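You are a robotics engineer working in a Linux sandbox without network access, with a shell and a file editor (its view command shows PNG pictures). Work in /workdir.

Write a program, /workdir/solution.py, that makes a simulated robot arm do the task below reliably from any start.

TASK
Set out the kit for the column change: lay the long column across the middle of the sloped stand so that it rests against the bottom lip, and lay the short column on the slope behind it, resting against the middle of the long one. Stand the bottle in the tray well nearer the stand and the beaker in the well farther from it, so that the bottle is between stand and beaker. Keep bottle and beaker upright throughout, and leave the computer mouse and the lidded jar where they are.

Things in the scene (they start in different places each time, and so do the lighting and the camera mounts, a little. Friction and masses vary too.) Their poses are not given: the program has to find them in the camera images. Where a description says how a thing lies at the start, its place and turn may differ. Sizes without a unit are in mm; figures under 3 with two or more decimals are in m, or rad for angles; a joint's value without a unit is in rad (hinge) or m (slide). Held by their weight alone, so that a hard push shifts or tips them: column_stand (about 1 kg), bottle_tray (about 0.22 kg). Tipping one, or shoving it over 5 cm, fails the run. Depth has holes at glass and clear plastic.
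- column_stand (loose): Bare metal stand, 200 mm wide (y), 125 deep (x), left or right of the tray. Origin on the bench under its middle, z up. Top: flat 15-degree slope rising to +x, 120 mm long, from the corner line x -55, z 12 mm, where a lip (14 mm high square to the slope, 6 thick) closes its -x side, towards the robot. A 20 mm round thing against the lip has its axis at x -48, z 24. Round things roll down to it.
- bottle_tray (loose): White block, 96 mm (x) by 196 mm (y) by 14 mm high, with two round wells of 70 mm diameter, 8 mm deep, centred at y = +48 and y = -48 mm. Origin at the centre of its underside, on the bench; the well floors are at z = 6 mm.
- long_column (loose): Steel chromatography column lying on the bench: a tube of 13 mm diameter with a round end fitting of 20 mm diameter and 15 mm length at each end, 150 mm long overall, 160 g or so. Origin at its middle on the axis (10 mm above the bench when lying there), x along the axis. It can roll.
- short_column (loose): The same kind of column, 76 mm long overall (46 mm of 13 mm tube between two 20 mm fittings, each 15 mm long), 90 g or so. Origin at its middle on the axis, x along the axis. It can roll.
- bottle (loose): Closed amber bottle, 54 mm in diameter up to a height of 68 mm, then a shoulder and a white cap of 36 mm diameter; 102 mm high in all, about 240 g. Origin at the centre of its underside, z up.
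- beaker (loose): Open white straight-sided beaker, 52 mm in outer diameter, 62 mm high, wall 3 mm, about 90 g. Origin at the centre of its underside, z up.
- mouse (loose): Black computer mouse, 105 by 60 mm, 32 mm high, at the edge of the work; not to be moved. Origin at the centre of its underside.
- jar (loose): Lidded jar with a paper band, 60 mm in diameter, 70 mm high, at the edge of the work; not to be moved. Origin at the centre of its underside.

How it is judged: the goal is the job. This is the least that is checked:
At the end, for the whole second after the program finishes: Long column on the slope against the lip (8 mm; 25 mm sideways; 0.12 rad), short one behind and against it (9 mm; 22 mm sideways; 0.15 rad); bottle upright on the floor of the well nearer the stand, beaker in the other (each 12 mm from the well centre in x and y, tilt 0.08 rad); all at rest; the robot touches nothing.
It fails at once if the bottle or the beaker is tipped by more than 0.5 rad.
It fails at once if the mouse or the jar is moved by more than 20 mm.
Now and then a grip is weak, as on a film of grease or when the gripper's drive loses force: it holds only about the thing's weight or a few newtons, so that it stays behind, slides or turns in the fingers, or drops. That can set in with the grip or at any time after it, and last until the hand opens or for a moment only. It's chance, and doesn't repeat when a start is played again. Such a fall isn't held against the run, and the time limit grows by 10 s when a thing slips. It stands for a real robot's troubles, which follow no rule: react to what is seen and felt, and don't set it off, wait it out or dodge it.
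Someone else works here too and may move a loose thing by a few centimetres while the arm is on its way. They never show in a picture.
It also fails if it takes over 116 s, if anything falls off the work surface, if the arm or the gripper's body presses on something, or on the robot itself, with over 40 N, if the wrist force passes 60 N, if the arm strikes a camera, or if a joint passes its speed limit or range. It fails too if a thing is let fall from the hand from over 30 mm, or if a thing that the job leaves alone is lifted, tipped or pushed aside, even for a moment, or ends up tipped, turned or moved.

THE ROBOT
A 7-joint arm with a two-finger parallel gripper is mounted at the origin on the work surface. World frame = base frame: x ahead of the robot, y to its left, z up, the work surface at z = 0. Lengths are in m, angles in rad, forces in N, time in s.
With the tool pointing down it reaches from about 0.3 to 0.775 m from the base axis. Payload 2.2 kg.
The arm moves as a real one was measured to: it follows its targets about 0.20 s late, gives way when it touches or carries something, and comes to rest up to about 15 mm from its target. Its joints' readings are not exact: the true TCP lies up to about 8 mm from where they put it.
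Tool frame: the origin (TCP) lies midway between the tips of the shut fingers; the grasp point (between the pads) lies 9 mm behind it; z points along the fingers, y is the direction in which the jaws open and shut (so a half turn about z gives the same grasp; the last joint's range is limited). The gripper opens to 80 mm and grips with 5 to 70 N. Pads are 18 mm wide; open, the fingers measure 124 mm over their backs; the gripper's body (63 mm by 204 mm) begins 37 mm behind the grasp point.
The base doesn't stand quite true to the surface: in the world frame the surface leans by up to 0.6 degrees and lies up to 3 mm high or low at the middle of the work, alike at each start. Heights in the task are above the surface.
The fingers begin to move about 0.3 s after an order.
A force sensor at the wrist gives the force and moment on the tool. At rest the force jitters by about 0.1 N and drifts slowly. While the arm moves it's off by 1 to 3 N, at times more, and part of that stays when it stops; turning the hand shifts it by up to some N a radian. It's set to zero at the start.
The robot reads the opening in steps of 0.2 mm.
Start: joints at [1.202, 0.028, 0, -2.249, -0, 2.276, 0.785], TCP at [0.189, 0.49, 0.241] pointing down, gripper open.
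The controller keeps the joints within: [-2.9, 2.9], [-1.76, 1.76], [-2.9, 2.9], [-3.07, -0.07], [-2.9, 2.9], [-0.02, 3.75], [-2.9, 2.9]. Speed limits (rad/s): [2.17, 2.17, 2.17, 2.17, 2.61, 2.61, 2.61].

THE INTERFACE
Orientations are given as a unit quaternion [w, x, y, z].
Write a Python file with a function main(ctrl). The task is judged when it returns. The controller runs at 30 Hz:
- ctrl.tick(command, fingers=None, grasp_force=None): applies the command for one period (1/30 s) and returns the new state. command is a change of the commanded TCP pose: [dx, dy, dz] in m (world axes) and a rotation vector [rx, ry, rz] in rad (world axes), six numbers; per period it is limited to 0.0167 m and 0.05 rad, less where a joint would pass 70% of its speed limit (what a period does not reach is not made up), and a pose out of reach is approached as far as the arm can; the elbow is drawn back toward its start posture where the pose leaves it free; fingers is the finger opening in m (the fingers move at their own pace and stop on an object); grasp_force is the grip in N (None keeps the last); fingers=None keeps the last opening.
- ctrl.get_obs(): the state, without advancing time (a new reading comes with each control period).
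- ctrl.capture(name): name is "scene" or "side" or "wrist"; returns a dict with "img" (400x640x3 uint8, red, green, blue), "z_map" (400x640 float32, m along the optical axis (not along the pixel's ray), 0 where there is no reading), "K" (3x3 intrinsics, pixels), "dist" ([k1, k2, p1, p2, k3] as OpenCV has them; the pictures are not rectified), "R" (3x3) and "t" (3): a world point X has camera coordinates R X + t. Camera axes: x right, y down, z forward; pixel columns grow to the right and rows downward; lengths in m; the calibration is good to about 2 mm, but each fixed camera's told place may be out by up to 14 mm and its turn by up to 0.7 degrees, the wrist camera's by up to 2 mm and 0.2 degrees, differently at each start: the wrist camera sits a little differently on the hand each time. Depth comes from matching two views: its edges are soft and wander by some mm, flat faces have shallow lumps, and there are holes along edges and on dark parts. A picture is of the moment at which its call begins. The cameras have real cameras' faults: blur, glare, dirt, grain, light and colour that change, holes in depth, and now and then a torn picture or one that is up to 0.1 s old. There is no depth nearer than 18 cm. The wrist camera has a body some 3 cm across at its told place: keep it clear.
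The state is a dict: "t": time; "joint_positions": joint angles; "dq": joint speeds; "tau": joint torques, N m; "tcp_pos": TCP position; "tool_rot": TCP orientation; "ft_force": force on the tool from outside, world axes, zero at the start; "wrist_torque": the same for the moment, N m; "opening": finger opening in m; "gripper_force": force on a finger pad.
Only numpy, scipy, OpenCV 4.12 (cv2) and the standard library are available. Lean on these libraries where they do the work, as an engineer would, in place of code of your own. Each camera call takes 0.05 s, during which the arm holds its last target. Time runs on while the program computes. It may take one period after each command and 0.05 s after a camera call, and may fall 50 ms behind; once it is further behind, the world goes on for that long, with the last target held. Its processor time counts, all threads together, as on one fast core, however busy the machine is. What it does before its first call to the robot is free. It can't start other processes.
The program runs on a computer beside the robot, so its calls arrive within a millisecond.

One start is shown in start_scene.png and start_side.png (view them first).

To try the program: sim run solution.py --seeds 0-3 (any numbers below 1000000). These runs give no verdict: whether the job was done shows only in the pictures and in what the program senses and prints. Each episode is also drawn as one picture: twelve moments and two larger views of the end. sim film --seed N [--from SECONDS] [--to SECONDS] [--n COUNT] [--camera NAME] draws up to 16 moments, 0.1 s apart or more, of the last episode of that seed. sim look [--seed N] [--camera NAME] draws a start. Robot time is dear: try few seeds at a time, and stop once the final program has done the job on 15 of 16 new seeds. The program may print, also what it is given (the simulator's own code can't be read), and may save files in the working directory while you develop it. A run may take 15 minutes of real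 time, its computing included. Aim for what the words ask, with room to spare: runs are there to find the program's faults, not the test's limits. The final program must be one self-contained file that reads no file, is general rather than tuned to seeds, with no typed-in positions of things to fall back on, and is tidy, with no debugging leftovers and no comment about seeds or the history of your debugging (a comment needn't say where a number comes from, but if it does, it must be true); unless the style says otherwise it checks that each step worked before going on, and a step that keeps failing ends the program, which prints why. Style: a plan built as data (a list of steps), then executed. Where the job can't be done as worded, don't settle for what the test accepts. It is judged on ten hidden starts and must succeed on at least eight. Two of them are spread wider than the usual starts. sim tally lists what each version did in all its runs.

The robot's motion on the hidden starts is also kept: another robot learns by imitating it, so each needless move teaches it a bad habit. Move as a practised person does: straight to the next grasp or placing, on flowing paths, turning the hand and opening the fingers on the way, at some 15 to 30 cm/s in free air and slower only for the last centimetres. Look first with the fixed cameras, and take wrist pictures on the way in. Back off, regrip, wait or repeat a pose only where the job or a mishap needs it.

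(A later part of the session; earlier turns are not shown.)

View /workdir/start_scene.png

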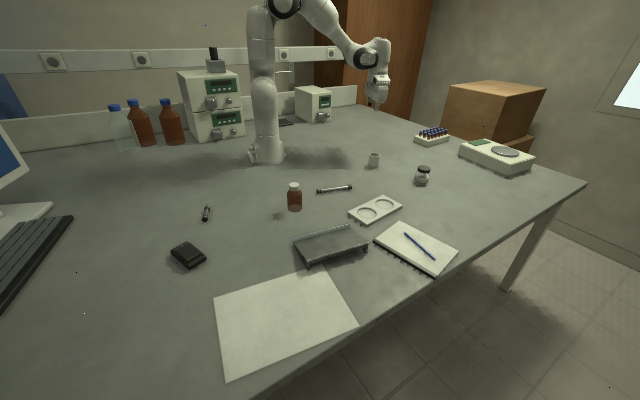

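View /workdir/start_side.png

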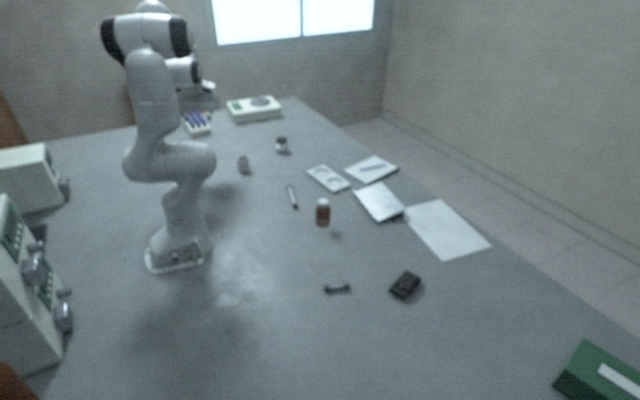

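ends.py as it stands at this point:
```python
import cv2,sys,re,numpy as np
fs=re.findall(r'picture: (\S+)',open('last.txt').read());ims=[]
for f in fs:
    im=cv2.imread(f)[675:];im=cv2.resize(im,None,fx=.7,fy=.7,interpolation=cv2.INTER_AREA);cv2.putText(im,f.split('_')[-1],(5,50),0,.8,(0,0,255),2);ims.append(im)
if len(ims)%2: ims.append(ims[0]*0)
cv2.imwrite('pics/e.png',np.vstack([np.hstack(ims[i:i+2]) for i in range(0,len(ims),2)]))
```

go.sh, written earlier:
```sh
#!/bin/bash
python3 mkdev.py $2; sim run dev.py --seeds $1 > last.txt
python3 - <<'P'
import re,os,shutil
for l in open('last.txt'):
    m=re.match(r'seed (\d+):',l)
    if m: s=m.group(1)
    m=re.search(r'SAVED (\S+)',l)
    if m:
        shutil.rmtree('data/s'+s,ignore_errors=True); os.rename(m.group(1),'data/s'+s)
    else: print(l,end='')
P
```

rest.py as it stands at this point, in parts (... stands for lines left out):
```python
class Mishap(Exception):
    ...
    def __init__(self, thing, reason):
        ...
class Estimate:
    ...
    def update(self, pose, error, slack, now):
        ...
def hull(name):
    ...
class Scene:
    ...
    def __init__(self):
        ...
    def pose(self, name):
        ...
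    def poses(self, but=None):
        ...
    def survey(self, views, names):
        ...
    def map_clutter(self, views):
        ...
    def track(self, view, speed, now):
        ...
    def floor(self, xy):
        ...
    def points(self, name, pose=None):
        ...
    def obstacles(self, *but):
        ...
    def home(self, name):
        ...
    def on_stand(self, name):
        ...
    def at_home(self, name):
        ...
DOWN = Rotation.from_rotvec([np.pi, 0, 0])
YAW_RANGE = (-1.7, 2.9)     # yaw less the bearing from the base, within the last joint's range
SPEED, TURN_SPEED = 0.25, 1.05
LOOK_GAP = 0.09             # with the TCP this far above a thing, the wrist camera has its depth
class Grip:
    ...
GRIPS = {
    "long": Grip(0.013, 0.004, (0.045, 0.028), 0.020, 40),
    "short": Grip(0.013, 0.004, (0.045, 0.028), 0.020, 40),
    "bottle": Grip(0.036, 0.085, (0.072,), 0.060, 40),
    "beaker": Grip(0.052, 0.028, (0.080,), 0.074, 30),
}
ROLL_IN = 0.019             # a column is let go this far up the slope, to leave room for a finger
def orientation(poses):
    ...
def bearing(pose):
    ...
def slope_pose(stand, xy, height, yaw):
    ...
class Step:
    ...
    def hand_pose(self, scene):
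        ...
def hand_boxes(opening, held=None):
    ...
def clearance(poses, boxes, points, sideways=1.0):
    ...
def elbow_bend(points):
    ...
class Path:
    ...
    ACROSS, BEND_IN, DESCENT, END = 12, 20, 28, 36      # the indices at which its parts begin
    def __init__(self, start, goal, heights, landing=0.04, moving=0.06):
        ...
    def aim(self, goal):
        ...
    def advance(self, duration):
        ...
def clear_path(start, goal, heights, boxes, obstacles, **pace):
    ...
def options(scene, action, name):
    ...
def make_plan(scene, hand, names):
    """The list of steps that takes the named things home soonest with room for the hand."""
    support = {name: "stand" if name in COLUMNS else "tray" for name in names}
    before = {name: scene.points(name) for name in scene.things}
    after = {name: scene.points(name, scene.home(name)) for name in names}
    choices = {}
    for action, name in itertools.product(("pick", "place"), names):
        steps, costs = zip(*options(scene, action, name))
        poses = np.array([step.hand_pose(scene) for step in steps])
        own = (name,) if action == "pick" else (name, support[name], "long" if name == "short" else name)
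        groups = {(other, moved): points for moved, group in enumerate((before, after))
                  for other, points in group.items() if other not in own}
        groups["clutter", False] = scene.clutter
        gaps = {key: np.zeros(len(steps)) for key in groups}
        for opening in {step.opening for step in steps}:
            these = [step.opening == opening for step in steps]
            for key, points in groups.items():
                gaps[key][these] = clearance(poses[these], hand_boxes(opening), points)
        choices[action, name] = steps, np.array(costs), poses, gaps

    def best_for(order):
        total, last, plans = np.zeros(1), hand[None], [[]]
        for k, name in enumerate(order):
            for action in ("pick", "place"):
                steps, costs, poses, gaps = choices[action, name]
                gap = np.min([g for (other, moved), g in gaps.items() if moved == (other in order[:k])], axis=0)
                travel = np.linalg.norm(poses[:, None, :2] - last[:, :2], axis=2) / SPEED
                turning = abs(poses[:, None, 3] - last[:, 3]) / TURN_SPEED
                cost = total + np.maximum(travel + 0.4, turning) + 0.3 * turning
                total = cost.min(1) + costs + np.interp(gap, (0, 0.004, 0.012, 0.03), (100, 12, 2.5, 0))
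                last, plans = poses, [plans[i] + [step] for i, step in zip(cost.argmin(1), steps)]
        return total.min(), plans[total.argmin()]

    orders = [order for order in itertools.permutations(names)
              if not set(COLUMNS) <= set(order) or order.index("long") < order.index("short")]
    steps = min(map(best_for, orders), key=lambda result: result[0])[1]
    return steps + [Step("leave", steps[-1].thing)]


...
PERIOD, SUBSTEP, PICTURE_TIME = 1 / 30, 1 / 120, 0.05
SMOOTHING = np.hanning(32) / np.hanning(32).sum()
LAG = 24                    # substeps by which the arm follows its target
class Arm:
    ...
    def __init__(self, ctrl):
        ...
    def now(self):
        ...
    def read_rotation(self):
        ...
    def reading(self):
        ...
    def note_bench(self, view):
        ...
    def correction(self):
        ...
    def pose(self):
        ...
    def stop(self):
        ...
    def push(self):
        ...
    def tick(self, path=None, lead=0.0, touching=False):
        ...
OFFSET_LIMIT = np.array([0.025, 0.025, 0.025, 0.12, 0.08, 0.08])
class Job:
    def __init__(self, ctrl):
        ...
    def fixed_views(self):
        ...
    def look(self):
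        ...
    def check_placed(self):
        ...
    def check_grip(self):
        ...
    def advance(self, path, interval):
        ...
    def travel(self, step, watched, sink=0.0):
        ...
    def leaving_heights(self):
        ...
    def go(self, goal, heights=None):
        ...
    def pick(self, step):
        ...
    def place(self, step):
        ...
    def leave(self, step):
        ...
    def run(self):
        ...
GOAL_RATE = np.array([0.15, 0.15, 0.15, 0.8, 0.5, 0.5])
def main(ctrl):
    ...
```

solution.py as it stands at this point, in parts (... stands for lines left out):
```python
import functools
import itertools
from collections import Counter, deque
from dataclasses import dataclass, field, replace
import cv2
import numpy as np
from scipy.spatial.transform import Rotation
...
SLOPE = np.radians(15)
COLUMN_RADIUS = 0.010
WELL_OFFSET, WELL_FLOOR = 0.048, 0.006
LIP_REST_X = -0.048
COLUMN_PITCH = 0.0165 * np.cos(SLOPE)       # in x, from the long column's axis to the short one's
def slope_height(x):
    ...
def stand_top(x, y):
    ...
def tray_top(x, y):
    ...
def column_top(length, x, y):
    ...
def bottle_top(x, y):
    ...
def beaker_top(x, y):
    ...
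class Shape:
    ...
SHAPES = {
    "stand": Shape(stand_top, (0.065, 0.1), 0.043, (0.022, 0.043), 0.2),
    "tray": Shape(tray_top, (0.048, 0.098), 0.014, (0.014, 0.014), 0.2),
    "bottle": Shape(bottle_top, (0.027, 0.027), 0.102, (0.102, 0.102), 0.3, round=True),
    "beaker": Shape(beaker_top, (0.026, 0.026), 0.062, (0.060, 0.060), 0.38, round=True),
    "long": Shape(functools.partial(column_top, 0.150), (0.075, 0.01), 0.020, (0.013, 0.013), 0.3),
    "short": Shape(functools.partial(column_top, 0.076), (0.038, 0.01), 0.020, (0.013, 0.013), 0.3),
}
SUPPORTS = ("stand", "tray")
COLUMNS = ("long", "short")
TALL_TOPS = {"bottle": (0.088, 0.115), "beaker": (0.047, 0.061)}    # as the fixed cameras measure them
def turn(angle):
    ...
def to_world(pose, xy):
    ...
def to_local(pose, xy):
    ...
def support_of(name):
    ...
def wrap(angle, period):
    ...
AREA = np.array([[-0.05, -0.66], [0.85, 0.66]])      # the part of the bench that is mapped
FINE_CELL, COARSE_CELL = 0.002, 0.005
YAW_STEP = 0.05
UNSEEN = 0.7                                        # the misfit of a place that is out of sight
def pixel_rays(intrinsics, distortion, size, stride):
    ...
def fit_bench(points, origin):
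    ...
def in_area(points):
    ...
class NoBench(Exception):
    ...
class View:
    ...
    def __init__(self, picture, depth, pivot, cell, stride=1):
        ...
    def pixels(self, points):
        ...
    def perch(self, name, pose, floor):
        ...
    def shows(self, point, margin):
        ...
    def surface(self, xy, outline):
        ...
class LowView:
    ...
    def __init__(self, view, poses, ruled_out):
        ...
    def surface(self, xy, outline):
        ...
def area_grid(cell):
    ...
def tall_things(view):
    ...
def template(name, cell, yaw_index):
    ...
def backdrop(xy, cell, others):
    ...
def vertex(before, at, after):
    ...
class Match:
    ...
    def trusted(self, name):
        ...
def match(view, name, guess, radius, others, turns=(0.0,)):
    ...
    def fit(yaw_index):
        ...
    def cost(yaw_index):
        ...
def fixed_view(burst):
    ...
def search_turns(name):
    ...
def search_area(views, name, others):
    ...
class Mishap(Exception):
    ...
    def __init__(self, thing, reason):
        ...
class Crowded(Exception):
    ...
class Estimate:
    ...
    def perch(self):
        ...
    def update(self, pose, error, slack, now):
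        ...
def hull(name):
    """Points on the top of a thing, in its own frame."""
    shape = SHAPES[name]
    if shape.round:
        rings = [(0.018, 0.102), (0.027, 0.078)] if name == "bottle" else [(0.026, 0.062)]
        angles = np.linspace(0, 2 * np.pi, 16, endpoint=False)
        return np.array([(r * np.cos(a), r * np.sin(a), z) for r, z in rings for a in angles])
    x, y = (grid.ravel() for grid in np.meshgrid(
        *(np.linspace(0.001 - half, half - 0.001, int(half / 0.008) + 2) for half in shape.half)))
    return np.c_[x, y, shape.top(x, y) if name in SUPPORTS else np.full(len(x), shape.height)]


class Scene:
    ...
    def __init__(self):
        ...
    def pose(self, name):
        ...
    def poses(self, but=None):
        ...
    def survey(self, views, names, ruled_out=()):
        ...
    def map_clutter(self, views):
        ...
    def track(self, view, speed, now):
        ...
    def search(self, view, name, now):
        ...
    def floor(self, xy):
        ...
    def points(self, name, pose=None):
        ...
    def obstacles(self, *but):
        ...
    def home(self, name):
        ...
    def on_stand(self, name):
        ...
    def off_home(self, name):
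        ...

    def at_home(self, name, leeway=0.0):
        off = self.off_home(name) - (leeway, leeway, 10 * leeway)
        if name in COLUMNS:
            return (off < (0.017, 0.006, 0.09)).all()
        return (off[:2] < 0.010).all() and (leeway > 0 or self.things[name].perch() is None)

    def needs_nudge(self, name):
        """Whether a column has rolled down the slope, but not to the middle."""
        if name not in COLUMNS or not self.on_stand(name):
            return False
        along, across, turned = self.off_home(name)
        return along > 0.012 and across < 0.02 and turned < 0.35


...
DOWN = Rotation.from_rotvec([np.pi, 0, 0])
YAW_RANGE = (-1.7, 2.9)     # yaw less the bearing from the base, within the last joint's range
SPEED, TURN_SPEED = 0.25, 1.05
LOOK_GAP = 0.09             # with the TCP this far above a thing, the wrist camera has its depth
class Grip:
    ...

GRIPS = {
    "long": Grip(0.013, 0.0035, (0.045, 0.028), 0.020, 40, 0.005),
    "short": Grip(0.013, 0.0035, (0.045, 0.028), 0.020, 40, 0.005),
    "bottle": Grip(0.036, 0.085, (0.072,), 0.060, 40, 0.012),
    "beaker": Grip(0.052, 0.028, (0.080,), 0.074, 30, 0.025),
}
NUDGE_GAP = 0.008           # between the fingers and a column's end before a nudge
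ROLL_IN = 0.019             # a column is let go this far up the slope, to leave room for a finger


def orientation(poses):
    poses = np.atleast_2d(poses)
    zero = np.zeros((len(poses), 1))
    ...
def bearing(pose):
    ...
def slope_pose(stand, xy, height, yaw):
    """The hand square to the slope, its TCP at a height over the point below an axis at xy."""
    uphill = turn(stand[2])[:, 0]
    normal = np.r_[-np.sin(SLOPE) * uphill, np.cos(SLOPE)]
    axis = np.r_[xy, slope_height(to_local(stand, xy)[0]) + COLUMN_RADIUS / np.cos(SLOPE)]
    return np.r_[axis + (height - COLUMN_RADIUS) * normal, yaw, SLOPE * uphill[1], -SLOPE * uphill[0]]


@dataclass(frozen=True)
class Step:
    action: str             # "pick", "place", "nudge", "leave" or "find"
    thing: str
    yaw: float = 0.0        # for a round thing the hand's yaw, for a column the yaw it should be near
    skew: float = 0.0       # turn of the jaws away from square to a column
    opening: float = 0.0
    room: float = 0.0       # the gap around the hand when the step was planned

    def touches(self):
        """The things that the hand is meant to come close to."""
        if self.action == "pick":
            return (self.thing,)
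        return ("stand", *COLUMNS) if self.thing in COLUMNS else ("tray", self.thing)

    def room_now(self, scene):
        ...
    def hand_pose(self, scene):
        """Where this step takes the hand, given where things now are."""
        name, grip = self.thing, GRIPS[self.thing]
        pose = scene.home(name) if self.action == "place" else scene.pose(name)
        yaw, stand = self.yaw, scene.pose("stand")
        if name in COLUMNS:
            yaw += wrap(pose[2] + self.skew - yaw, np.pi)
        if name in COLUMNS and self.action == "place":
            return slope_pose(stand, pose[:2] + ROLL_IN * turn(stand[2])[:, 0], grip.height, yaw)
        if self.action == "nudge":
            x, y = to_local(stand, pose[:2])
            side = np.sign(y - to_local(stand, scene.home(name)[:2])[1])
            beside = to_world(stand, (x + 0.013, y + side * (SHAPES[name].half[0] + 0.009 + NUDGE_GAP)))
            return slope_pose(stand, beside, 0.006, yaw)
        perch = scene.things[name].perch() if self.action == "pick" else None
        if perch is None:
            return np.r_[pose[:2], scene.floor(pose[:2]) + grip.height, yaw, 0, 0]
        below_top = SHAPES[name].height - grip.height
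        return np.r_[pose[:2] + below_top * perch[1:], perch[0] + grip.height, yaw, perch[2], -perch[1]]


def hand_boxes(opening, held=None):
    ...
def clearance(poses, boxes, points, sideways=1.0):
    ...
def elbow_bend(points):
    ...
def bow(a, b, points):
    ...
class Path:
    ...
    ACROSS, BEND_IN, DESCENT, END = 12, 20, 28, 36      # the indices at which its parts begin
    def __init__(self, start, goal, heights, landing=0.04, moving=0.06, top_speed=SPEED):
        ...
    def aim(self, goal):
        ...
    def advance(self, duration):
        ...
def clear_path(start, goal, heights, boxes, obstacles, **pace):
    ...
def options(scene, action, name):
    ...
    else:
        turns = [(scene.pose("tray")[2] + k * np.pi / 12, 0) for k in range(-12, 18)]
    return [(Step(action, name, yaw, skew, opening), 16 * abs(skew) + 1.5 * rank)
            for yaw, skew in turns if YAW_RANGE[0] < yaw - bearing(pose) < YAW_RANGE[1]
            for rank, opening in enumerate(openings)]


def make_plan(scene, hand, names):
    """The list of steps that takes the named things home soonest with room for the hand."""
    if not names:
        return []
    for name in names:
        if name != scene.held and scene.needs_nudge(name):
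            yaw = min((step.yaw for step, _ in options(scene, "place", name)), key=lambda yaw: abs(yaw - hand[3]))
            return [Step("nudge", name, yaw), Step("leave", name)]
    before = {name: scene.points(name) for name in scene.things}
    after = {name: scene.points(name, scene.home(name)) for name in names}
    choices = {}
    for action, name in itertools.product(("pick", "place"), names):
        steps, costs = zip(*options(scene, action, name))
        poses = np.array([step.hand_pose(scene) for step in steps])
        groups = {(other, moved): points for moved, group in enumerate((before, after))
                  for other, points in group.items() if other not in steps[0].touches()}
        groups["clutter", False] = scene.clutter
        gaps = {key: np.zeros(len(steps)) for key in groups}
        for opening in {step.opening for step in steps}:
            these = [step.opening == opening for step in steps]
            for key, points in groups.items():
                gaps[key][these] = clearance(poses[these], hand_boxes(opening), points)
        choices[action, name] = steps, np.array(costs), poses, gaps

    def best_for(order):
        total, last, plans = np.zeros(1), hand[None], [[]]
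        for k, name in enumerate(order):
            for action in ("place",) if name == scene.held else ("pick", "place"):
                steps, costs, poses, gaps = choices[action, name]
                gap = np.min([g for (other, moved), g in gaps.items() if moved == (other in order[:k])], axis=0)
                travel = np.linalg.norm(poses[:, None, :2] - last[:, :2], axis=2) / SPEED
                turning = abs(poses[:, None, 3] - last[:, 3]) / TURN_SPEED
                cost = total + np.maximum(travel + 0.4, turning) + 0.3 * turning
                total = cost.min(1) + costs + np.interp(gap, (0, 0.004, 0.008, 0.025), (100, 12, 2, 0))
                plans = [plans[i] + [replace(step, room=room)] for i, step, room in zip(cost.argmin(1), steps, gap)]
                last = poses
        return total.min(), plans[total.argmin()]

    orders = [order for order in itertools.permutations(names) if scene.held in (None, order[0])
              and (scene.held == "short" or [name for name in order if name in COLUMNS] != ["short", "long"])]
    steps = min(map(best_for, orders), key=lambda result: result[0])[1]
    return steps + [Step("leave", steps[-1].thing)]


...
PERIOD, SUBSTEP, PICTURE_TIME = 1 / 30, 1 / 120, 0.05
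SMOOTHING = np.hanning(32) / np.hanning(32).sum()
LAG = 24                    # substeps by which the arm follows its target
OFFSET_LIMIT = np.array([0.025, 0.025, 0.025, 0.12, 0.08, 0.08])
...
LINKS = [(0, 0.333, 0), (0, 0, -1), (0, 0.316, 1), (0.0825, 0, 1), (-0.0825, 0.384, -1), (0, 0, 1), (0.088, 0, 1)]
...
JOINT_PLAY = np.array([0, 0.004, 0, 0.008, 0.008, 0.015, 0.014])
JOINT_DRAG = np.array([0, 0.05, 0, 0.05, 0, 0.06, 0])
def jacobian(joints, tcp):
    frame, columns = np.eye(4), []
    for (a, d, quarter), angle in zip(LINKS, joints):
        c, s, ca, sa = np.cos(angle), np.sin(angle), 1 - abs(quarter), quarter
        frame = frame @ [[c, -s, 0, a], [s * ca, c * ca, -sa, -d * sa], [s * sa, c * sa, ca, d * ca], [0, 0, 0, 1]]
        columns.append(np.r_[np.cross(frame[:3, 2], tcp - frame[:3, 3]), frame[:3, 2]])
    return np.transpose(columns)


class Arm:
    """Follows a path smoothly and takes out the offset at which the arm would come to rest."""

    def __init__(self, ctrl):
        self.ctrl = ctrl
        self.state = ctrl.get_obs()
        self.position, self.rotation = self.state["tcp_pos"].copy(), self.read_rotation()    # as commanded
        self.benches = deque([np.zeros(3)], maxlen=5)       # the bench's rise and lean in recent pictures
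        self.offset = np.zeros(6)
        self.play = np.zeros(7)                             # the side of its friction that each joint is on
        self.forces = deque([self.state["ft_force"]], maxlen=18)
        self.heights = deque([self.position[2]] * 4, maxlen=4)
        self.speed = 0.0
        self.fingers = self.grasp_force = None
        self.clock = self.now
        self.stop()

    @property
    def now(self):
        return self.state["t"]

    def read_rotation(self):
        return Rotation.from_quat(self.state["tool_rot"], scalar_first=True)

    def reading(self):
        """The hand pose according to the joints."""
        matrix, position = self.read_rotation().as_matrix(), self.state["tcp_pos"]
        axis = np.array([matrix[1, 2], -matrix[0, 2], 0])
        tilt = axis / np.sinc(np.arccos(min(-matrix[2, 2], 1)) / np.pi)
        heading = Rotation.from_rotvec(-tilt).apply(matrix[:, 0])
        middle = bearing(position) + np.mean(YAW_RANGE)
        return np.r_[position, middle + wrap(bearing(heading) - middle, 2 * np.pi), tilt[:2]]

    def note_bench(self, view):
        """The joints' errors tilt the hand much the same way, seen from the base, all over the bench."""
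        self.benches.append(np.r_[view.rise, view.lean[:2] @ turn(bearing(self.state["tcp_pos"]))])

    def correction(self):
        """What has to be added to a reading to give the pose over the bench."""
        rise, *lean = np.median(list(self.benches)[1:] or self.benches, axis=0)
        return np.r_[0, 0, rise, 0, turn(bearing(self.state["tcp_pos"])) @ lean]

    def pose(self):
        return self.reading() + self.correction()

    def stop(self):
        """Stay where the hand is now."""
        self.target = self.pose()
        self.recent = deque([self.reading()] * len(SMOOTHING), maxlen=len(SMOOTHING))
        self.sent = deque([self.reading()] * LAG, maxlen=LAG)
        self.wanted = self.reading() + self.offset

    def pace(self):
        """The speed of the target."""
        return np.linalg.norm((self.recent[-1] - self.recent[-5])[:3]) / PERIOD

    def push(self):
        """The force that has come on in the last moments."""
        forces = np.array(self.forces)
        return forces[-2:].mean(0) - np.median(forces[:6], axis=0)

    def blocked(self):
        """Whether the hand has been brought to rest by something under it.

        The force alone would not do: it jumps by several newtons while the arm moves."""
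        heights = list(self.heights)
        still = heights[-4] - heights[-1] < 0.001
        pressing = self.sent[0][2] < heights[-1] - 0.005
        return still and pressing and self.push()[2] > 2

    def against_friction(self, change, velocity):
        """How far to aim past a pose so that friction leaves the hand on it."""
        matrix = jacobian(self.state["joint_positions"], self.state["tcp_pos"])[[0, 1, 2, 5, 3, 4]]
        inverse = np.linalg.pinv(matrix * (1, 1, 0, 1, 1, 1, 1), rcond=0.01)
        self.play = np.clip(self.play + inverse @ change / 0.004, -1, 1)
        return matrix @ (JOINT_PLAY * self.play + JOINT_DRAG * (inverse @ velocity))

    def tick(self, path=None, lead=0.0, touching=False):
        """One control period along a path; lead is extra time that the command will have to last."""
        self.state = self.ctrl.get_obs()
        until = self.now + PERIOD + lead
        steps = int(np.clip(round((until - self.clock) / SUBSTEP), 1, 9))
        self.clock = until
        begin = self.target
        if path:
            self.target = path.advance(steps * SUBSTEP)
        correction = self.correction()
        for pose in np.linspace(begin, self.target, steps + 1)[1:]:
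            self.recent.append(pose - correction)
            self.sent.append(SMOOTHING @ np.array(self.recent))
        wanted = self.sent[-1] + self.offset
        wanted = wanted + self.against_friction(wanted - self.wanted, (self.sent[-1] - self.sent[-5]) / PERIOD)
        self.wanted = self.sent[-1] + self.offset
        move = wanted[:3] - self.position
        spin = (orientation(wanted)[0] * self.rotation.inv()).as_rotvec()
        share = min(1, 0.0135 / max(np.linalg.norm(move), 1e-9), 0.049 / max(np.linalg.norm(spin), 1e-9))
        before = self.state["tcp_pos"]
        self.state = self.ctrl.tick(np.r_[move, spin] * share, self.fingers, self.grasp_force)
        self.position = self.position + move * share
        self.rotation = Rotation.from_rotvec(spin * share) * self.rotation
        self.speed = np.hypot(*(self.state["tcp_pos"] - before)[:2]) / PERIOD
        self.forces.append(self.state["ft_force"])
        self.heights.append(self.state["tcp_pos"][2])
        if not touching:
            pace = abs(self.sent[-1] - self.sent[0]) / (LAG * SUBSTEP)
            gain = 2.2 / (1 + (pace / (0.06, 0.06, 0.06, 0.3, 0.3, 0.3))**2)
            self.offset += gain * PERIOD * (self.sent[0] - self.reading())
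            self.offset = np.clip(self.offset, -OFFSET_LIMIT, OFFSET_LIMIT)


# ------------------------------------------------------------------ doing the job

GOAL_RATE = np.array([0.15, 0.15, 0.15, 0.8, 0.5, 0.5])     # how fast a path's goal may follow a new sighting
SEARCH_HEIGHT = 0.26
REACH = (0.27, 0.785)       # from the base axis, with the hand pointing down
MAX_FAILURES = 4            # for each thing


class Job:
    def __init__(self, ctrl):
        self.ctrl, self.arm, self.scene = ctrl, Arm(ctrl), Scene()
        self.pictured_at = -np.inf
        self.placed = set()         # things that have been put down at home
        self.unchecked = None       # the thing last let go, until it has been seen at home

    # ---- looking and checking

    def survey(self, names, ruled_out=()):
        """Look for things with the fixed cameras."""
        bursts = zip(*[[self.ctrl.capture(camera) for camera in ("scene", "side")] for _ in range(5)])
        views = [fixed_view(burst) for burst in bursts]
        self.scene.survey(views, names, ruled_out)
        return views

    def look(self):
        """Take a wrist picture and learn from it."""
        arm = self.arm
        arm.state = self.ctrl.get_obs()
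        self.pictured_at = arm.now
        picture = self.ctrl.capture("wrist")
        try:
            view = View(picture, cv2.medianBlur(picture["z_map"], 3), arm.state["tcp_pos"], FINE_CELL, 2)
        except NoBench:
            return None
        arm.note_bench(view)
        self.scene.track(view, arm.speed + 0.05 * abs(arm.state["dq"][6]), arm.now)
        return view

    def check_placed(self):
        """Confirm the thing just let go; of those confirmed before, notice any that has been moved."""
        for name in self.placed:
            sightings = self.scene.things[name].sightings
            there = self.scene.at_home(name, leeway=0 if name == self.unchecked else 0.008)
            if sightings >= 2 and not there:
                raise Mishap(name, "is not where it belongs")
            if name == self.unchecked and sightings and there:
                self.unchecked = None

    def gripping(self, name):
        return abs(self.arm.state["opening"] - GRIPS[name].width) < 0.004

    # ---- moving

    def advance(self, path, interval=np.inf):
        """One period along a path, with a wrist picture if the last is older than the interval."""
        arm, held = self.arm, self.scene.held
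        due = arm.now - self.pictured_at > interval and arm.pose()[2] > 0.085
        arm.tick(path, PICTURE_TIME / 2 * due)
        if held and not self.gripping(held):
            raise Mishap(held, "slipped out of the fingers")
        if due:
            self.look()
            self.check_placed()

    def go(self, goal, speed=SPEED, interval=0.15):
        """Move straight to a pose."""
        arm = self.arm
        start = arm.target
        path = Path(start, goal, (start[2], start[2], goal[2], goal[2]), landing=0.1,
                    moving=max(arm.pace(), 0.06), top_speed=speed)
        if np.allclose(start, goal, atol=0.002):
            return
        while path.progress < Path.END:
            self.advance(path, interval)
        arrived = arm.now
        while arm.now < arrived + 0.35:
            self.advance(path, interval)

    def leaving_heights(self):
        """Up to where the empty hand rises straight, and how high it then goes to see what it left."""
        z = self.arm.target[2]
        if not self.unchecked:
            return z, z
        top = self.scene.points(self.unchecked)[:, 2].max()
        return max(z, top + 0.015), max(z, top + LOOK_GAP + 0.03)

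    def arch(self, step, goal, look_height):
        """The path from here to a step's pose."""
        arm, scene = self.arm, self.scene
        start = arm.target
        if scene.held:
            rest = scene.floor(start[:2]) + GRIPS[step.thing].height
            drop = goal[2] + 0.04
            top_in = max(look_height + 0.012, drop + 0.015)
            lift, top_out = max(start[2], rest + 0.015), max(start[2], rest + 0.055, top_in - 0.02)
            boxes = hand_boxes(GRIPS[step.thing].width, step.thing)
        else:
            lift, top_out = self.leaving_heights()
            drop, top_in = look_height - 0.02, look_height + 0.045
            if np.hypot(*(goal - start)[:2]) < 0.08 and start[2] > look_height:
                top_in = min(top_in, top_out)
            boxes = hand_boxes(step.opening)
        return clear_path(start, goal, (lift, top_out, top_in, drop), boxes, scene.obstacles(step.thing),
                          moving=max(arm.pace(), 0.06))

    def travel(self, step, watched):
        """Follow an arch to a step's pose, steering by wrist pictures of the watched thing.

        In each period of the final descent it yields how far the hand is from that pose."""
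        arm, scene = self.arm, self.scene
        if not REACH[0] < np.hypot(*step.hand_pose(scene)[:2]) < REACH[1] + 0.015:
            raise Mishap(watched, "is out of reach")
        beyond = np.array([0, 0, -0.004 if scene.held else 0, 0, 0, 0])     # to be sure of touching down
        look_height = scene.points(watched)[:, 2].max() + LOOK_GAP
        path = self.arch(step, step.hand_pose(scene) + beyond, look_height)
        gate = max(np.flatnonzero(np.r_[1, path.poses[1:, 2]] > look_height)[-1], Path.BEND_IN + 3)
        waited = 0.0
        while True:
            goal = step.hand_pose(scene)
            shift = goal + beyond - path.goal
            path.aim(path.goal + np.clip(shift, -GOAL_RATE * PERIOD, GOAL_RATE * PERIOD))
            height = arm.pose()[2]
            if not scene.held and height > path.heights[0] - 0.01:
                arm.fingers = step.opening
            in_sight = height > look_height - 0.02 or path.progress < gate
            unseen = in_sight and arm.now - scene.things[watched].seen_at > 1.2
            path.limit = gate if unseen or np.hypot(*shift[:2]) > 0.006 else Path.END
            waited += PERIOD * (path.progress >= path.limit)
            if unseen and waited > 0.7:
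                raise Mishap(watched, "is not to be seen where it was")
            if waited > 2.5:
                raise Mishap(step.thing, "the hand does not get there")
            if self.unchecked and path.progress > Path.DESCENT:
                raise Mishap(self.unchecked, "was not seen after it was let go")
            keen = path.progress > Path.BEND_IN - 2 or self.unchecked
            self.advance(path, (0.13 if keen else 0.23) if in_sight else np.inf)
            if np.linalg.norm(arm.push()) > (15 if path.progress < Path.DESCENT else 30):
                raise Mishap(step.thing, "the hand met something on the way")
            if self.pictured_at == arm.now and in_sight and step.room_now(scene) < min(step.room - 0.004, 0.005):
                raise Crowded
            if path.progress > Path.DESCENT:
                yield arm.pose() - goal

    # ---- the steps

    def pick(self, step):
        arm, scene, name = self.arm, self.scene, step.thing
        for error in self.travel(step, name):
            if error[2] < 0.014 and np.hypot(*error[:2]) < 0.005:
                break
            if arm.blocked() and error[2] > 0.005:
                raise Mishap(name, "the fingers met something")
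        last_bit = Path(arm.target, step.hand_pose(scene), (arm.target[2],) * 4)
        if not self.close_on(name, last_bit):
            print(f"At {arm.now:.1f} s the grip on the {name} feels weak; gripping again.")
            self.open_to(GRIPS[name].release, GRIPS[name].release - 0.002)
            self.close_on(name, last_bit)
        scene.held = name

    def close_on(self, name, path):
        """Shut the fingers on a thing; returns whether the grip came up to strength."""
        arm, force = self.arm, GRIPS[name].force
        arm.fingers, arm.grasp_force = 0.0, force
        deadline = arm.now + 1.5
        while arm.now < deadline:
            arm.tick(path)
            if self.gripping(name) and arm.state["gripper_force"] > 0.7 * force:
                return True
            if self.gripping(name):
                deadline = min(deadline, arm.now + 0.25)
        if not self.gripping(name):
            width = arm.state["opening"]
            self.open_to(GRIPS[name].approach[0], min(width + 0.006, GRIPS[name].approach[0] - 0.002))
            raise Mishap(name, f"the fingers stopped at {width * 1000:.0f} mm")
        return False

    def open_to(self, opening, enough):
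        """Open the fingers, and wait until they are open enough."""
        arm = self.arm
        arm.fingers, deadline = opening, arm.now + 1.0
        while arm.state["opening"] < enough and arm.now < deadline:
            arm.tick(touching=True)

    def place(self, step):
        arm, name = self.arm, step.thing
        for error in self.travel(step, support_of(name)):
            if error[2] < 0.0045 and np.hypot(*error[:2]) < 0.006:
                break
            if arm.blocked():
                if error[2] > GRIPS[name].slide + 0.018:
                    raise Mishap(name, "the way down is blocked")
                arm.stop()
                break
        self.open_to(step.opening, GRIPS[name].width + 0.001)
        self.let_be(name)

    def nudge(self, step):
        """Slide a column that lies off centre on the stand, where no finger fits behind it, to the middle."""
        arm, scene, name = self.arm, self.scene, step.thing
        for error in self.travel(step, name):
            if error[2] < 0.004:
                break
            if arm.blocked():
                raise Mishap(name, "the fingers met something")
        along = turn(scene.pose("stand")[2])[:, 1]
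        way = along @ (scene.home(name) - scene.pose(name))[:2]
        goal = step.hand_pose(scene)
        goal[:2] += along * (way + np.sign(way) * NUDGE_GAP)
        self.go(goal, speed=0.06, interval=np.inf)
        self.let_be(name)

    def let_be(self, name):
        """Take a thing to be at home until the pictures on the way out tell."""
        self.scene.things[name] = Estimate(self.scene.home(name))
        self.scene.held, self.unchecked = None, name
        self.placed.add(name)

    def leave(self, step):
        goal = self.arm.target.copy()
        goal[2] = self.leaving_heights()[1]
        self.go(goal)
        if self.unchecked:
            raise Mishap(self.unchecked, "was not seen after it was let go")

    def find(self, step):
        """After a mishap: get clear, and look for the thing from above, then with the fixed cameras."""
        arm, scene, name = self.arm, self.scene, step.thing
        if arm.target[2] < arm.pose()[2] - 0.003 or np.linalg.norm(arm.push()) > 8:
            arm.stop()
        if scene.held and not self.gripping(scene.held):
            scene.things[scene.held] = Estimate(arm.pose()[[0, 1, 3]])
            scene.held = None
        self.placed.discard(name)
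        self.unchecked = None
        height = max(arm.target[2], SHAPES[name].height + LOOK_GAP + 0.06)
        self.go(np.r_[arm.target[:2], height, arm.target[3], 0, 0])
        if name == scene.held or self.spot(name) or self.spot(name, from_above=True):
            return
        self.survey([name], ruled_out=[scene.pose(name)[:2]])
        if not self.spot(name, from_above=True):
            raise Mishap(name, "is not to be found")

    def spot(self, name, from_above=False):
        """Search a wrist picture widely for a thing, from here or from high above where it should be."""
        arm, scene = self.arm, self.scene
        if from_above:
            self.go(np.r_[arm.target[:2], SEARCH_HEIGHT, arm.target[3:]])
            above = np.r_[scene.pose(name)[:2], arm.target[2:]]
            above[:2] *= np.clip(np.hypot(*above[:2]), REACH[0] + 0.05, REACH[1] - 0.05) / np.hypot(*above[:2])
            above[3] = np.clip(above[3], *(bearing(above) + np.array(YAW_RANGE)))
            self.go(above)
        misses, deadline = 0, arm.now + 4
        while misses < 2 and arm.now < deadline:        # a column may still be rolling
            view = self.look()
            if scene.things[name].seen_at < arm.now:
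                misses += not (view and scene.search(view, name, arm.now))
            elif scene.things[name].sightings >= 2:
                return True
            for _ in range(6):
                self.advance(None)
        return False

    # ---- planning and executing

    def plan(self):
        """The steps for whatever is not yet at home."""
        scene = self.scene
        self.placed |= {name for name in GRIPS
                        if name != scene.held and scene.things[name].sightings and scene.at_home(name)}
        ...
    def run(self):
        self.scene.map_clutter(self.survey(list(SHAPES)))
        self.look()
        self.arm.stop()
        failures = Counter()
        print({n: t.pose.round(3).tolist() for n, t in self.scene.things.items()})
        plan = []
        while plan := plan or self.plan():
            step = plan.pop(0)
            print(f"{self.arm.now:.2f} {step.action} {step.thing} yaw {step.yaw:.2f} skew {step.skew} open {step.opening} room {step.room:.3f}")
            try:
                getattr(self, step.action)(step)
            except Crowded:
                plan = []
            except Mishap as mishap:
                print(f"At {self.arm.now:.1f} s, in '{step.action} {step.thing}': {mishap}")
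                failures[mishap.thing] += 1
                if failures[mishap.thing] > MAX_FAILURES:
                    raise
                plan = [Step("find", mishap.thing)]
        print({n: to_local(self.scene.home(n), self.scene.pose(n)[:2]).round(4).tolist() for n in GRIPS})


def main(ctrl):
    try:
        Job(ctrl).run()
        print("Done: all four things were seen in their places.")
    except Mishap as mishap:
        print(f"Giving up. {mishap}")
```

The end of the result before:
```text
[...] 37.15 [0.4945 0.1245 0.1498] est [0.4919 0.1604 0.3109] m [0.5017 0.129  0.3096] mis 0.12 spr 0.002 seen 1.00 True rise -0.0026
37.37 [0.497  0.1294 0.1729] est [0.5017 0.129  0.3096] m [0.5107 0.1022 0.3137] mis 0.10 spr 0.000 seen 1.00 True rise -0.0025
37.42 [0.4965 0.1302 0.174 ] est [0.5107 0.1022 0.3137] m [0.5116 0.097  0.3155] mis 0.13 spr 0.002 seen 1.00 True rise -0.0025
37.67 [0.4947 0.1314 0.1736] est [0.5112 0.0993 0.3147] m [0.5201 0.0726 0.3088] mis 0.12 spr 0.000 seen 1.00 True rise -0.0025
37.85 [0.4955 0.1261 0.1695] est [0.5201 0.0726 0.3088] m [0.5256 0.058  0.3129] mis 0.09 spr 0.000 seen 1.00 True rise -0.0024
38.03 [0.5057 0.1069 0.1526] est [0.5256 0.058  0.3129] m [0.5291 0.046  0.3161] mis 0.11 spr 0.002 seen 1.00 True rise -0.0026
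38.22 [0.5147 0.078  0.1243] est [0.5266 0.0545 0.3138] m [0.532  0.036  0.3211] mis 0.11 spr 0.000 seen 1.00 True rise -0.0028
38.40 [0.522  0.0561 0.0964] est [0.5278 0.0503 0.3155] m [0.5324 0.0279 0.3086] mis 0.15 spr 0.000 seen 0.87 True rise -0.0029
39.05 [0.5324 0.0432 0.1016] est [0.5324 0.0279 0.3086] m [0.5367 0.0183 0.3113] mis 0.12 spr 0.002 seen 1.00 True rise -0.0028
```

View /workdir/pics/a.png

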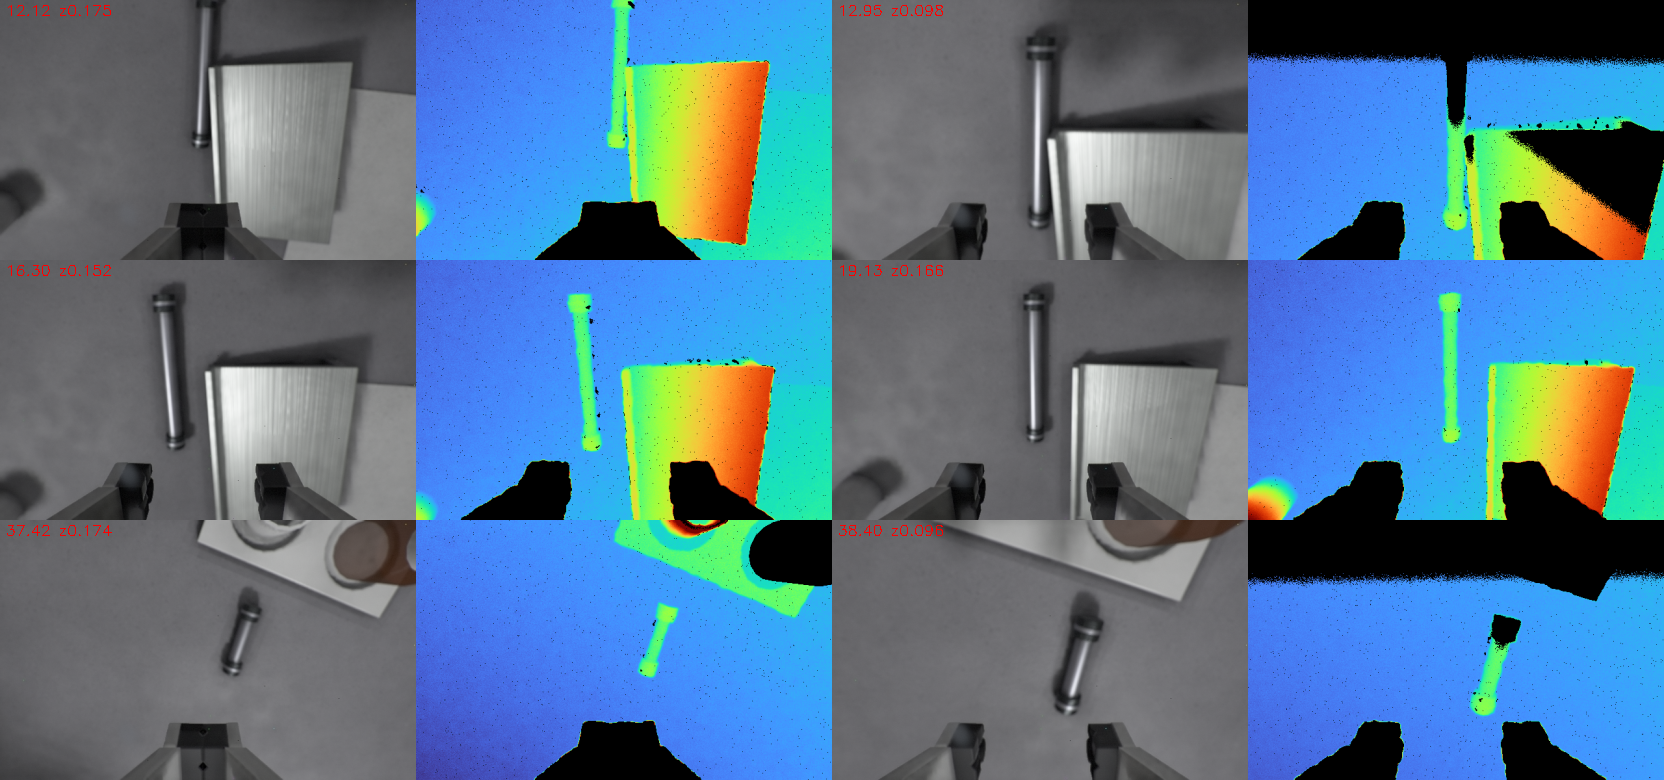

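```bash
cd /workdir; python3 - <<'E'
s=open('solution.py').read()
def rep(a,b):
    global s
    assert s.count(a)>=1,a
    s=s.replace(a,b)
def cut(a,b,new=''):
    global s
    i=s.index(a);j=s.index(b,i);s=s[:i]+new+s[j:]
rep("int(half / 0.008) + 2","int(half / 0.005) + 1")
rep('"pick", "place", "nudge", "leave" or "find"','"pick", "place", "leave"; after a mishap also "find" or "push"')
rep('''when the step was planned
''','''when the step was planned
    way: tuple = (0, 0)     # of a push: by how much the column is to be moved
    aside: tuple = (0, 0)   # of a push: how far off the column's axis the fingers go
''')
rep('''        if self.action == "pick":
            return (self.thing,)
''','''        if self.action != "place":
            return (self.thing,)
''')
cut('''        if self.action == "nudge":''',"        perch = scene.things",'''        if self.action == "push":
            behind = (SHAPES[name].half[0] + 0.009 + PUSH_GAP) * unit(self.way)
            xy = pose[:2] - behind + self.aside
            return slope_pose(stand, xy, 0.006, yaw) if scene.on_stand(name) else np.r_[xy, 0.006, yaw, 0, 0]
''')
rep("NUDGE_GAP = 0.008           # between the fingers and a column's end before a nudge","PUSH_GAP = 0.008            # between the fingers and a column's end before a push\nNO_ROOM = 0.002             # with a smaller gap than this the fingers would strike something")
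rep('''def wrap(''','''def unit(vector):
    return np.divide(vector, np.linalg.norm(vector))


def wrap(''')
rep("needs_nudge","off_centre")
cut("def make_plan(","    before = {name",'''def push_to_centre(scene, hand, name):
    """No finger fits behind a column that has rolled down the slope, so it is centred by its end."""
    uphill, along = turn(scene.pose("stand")[2]).T
    way = along * (along @ (scene.home(name) - scene.pose(name))[:2])
    yaw = min((step.yaw for step, _ in options(scene, "place", name)), key=lambda yaw: abs(yaw - hand[3]))
    return Step("push", name, yaw, way=tuple(way), aside=tuple(0.013 * uphill))


def push_clear(scene, hand, name):
    """The shortest push along its axis that brings a wedged column to where it can be gripped, or None."""
    pose, half = scene.pose(name), SHAPES[name].half[0]
    along, across = turn(pose[2]).T
    obstacles = scene.obstacles(name)
    x, y = to_local(pose, obstacles[:, :2]).T
    yaws = sorted({step.yaw for step, _ in options(scene, "pick", name) if not step.skew},
                  key=lambda yaw: abs(yaw - hand[3]))
    for distance, sign, yaw in itertools.product(np.arange(0.02, 0.2, 0.02), (1, -1), yaws):
        way = sign * distance * along
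        grasp = np.r_[pose[:2] + way, GRIPS[name].height, yaw, 0, 0]
        ahead = (sign * x > half) & (sign * x < half + distance + 0.01) & (abs(y) < 0.005)
        if ahead.any() or clearance(grasp, hand_boxes(GRIPS[name].approach[-1]), obstacles)[0] < 0.01:
            continue
        for aside in (0, 0.012, -0.012):
            step = Step("push", name, yaw, way=tuple(way), aside=tuple(aside * across))
            sweep = step.hand_pose(scene) + np.outer(np.linspace(0, 1, 12), np.r_[way, 0, 0, 0, 0])
            if clearance(sweep, hand_boxes(0), obstacles).min() > NO_ROOM:
                return step
    return None


def make_plan(scene, hand, names):
    """The list of steps that takes the named things home, or first frees a column that cannot be gripped."""
    if not names:
        return []
    steps = best_order(scene, hand, names)
    for k, step in enumerate(steps):
        if step.action != "pick" or step.thing not in COLUMNS or scene.held:
            continue
        if not scene.things[step.thing].sightings:      # too rough a place to tell: judge it from near by
            steps[k] = replace(step, room=max(step.room, 3 * NO_ROOM))
        elif scene.off_centre(step.thing):
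            return [push_to_centre(scene, hand, step.thing), Step("find", step.thing)]
        elif step.room < NO_ROOM and not scene.on_stand(step.thing):
            if push := push_clear(scene, hand, step.thing):
                return [push, Step("find", step.thing)]
    return steps + [Step("leave", steps[-1].thing)]


def best_order(scene, hand, names):
    """The picks and placings that get the job done soonest with room for the hand."""
''')
rep('''    support = {name: "stand" if name in COLUMNS else "tray" for name in names}
''','') if 'support = {name' in s else None
rep('''    steps = min(map(best_for, orders), key=lambda result: result[0])[1]
    return steps + [Step("leave", steps[-1].thing)]
''','''    return min(map(best_for, orders), key=lambda result: result[0])[1]
''')
rep('''            if self.pictured_at == arm.now and in_sight and step.room_now(scene) < min(step.room - 0.004, 0.005):
                raise Crowded
''','''            just_seen = scene.things[watched].seen_at == arm.now
            if just_seen and step.room_now(scene) < min(step.room - 2 * NO_ROOM, 0.005):
                raise Crowded
''')
cut("    def nudge(","    def leave(",'''    def push(self, step):
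        """Slide a column along its axis with the shut fingers."""
        arm, scene, name = self.arm, self.scene, step.thing
        for error in self.travel(step, name):
            if error[2] < 0.004:
                break
            if arm.blocked():
                raise Mishap(name, "the fingers met something")
        goal = step.hand_pose(scene)
        goal[:2] += step.way + PUSH_GAP * unit(step.way)
        self.go(goal, speed=0.08, interval=np.inf)
        scene.things[name] = Estimate(scene.pose(name) + (*step.way, 0))

''')
rep('''        self.let_be(name)
''','''        self.scene.things[name] = Estimate(self.scene.home(name))
        self.scene.held, self.unchecked = None, name
        self.placed.add(name)
''')
cut("        misses, deadline = 0","\n    # ---- planning and",'''        misses, last, deadline = 0, np.inf, arm.now + 5
        while misses < 2 and arm.now < deadline:
            view = self.look()
            if scene.things[name].seen_at == arm.now or view and scene.search(view, name, arm.now):
                if np.hypot(*(scene.pose(name)[:2] - last)) < 0.002:        # it has stopped rolling
                    return True
                last = scene.pose(name)[:2]
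            else:
                misses += 1
            for _ in range(8):
                self.advance(None)
        return False
''')
rep('''            except Mishap as mishap:
                print(f"At {self.arm.now:.1f} s, in '{step.action} {step.thing}': {mishap}")
                failures[mishap.thing] += 1
                if failures[mishap.thing] > MAX_FAILURES:
                    raise
                plan = [Step("find", mishap.thing)]
''','''            except Mishap as mishap:
                print(f"At {self.arm.now:.1f} s, in '{step.action} {step.thing}': {mishap}")
                failures[mishap.thing] += 1
                if failures[mishap.thing] > MAX_FAILURES:
                    raise
                plan = [Step("find", mishap.thing)]
''')
rep('''        arm, scene, name = self.arm, self.scene, step.thing
        for error in self.travel(step, name):
            if error[2] < 0.004:''','''        arm, scene, name = self.arm, self.scene, step.thing
        self.pushes[name] += 1
        if self.pushes[name] > MAX_FAILURES:
            raise Mishap(name, "does not go where it is pushed")
        for error in self.travel(step, name):
            if error[2] < 0.004:''')
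rep('''        self.placed = set() ''','''        self.pushes = Counter()
        self.placed = set() ''')
open('solution.py','w').write(s)
E
cat > inj3.py <<'E'
# drop each column once, low and early, so that it rolls on towards the stand
_st={}
def HOOK(r,f,g):
    h=r.job.scene.held; t=r.job.arm.now
    if h in COLUMNS and h not in _st: _st[h]=t+.62
    for k,t0 in _st.items():
        if t0<=t<t0+.12 and h==k:
            if t-t0<.034: print('   INJECT',k,'%.2f'%t,r.job.arm.pose()[:3].round(3))
            return GRIPS[k].width+.01,g
    return f,g
E
./go.sh 18-20 inj3.py; python3 ends.py
```

```text
seed 18: ran (28.4 s, 0.52 s of it while the program computed)
  peaks (forces smoothed over 0.04 s; joint_speed as a share of its limit): {'wrist_N': 18.04, 'joint_speed': 0.41}; upsets: ['long_column was moved 35 mm at 3.3 s']
  printed:
    {'stand': [0.655, -0.127, -0.189], 'tray': [0.606, 0.117, 0.02], 'bottle': [0.3269999921321869, -0.2980000078678131, 0.0], 'beaker': [0.4320000112056732, 0.382999986410141, 0.0], 'long': [0.523, -0.01, -1.275], 'short': [0.481, 0.146, -1.368]}
    0.91 pick long yaw 1.87 skew 0 open 0.045 room 0.008
    3.34 pick long yaw 1.62 skew -0.25 open 0.045 room 0.008
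    5.42 place long yaw 1.38 skew 0 open 0.02 room 0.082
       INJECT long 6.06 [ 0.568 -0.008  0.035]
    At 6.5 s, in 'place long': long: slipped out of the fingers
    6.47 find long yaw 0.00 skew 0.0 open 0.0 room 0.000
    8.19 pick long yaw 1.29 skew 0 open 0.045 room 0.000
    At 11.6 s, in 'pick long': long: the fingers stopped at 20 mm
    11.61 find long yaw 0.00 skew 0.0 open 0.0 room 0.000
    13.28 pick long yaw 1.38 skew 0 open 0.045 room 0.000
    At 16.7 s, in 'pick long': long: the fingers stopped at 19 mm
    16.73 find long yaw 0.00 skew 0.0 open 0.0 room 0.000
    18.39 pick long yaw 1.38 skew 0 open 0.045 room 0.000
    At 21.8 s, in 'pick long': long: the fingers stopped at 19 mm
    21.84 find long yaw 0.00 skew 0.0 open 0.0 room 0.000
    23.54 pick long yaw 1.36 skew 0 open 0.045 room 0.000
    At 27.0 s, in 'pick long': long: the fingers stopped at 19 mm
    Giving up. long: the fingers stopped at 19 mm
seed 19: ran (44.33 s, 0.89 s of it while the program computed)
  peaks (forces smoothed over 0.04 s; joint_speed as a share of its limit): {'wrist_N': 7.58, 'joint_speed': 0.45}
  printed:
    {'stand': [0.627, -0.059, -0.19], 'tray': [0.624, 0.34, 0.006], 'bottle': [0.3199999928474426, -0.38499999046325684, 0.0], 'beaker': [0.5370000004768372, 0.16200000047683716, 0.0], 'long': [0.456, 0.228, 1.548], 'short': [0.52, -0.035, 1.123]}
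    0.91 pick beaker yaw 0.79 skew 0 open 0.08 room 0.027
    4.88 place beaker yaw 1.31 skew 0 open 0.074 room 0.085
    7.58 pick long yaw 1.55 skew 0 open 0.045 room 0.040
    11.16 place long yaw 1.38 skew 0 open 0.02 room 0.100
       INJECT long 11.79 [0.473 0.223 0.033]
    At 12.2 s, in 'place long': long: slipped out of the fingers
    12.21 find long yaw 0.00 skew 0.0 open 0.0 room 0.000
    13.54 pick long yaw 1.48 skew 0 open 0.045 room 0.054
    15.94 place long yaw 1.38 skew 0 open 0.02 room 0.100
    18.86 pick short yaw 1.14 skew 0 open 0.028 room 0.009
    21.56 place short yaw 1.38 skew 0 open 0.02 room 0.100
       INJECT short 22.19 [ 0.533 -0.045  0.035]
    At 22.6 s, in 'place short': short: slipped out of the fingers
    22.61 find short yaw 0.00 skew 0.0 open 0.0 room 0.000
    At 30.3 s, in 'find short': short: is not to be found
    30.33 find short yaw 0.00 skew 0.0 open 0.0 room 0.000
    At 34.4 s, in 'find short': short: is not to be found
    34.42 find short yaw 0.00 skew 0.0 open 0.0 room 0.000
    At 41.0 s, in 'find short': short: is not to be found
    41.05 find short yaw 0.00 skew 0.0 open 0.0 room 0.000
    At 42.3 s, in 'find short': short: is not seen by the fixed cameras
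    Giving up. short: is not seen by the fixed cameras
seed 20: ran (45.05 s, 0.5 s of it while the program computed)
  peaks (forces smoothed over 0.04 s; joint_speed as a share of its limit): {'wrist_N': 23.44, 'joint_speed': 0.52}; upsets: ['long_column was moved 26 mm at 3.8 s']
  printed:
    {'stand': [0.675, -0.238, 0.026], 'tray': [0.625, 0.101, 0.201], 'bottle': [0.4749999940395355, 0.125, 0.0], 'beaker': [0.3499999940395355, -0.2939999997615814, 0.0], 'long': [0.532, -0.127, 1.393], 'short': [0.422, 0.282, 0.143]}
    0.91 pick bottle yaw 1.25 skew 0 open 0.072 room 0.085
    4.81 place bottle yaw 1.25 skew 0 open 0.06 room 0.100
    7.04 pick long yaw 1.39 skew 0 open 0.045 room 0.025
    10.39 place long yaw 1.60 skew 0 open 0.02 room 0.100
       INJECT long 11.03 [ 0.527 -0.117  0.033]
    At 11.4 s, in 'place long': long: slipped out of the fingers
    11.44 find long yaw 0.00 skew 0.0 open 0.0 room 0.000
    12.46 pick long yaw 1.50 skew 0 open 0.045 room 0.000
    At 15.3 s, in 'pick long': long: the fingers stopped at 7 mm
    15.34 find long yaw 0.00 skew 0.0 open 0.0 room 0.000
    17.04 pick long yaw 1.28 skew -0.25 open 0.028 room 0.003
    19.19 place long yaw 1.55 skew 0 open 0.02 room 0.100
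    21.76 pick beaker yaw 1.26 skew 0 open 0.08 room 0.100
    25.52 place beaker yaw 1.26 skew 0 open 0.074 room 0.025
    29.68 pick short yaw 0.17 skew 0 open 0.045 room 0.044
    33.26 place short yaw 1.55 skew 0 open 0.02 room 0.100
       INJECT short 33.89 [0.424 0.279 0.034]
    At 34.3 s, in 'place short': short: slipped out of the fingers
    34.31 find short yaw 0.00 skew 0.0 open 0.0 room 0.000
    36.62 pick short yaw 0.31 skew 0 open 0.045 room 0.014
    39.06 place short yaw 1.56 skew 0 open 0.02 room 0.100
    42.38 leave short yaw 0.00 skew 0.0 open 0.0 room 0.000
    {'long': [-0.0001, 0.0004], 'short': [0.005, 0.0005], 'bottle': [0.0011, -0.0005], 'beaker': [0.0042, 0.0005]}
    Done: all four things were seen in their places.
seed 18 drawn, picture: /workdir/pics/film_41_18.png
seed 19 drawn, picture: /workdir/pics/film_41_19.png
seed 20 drawn, picture: /workdir/pics/film_41_20.png
3 run
```

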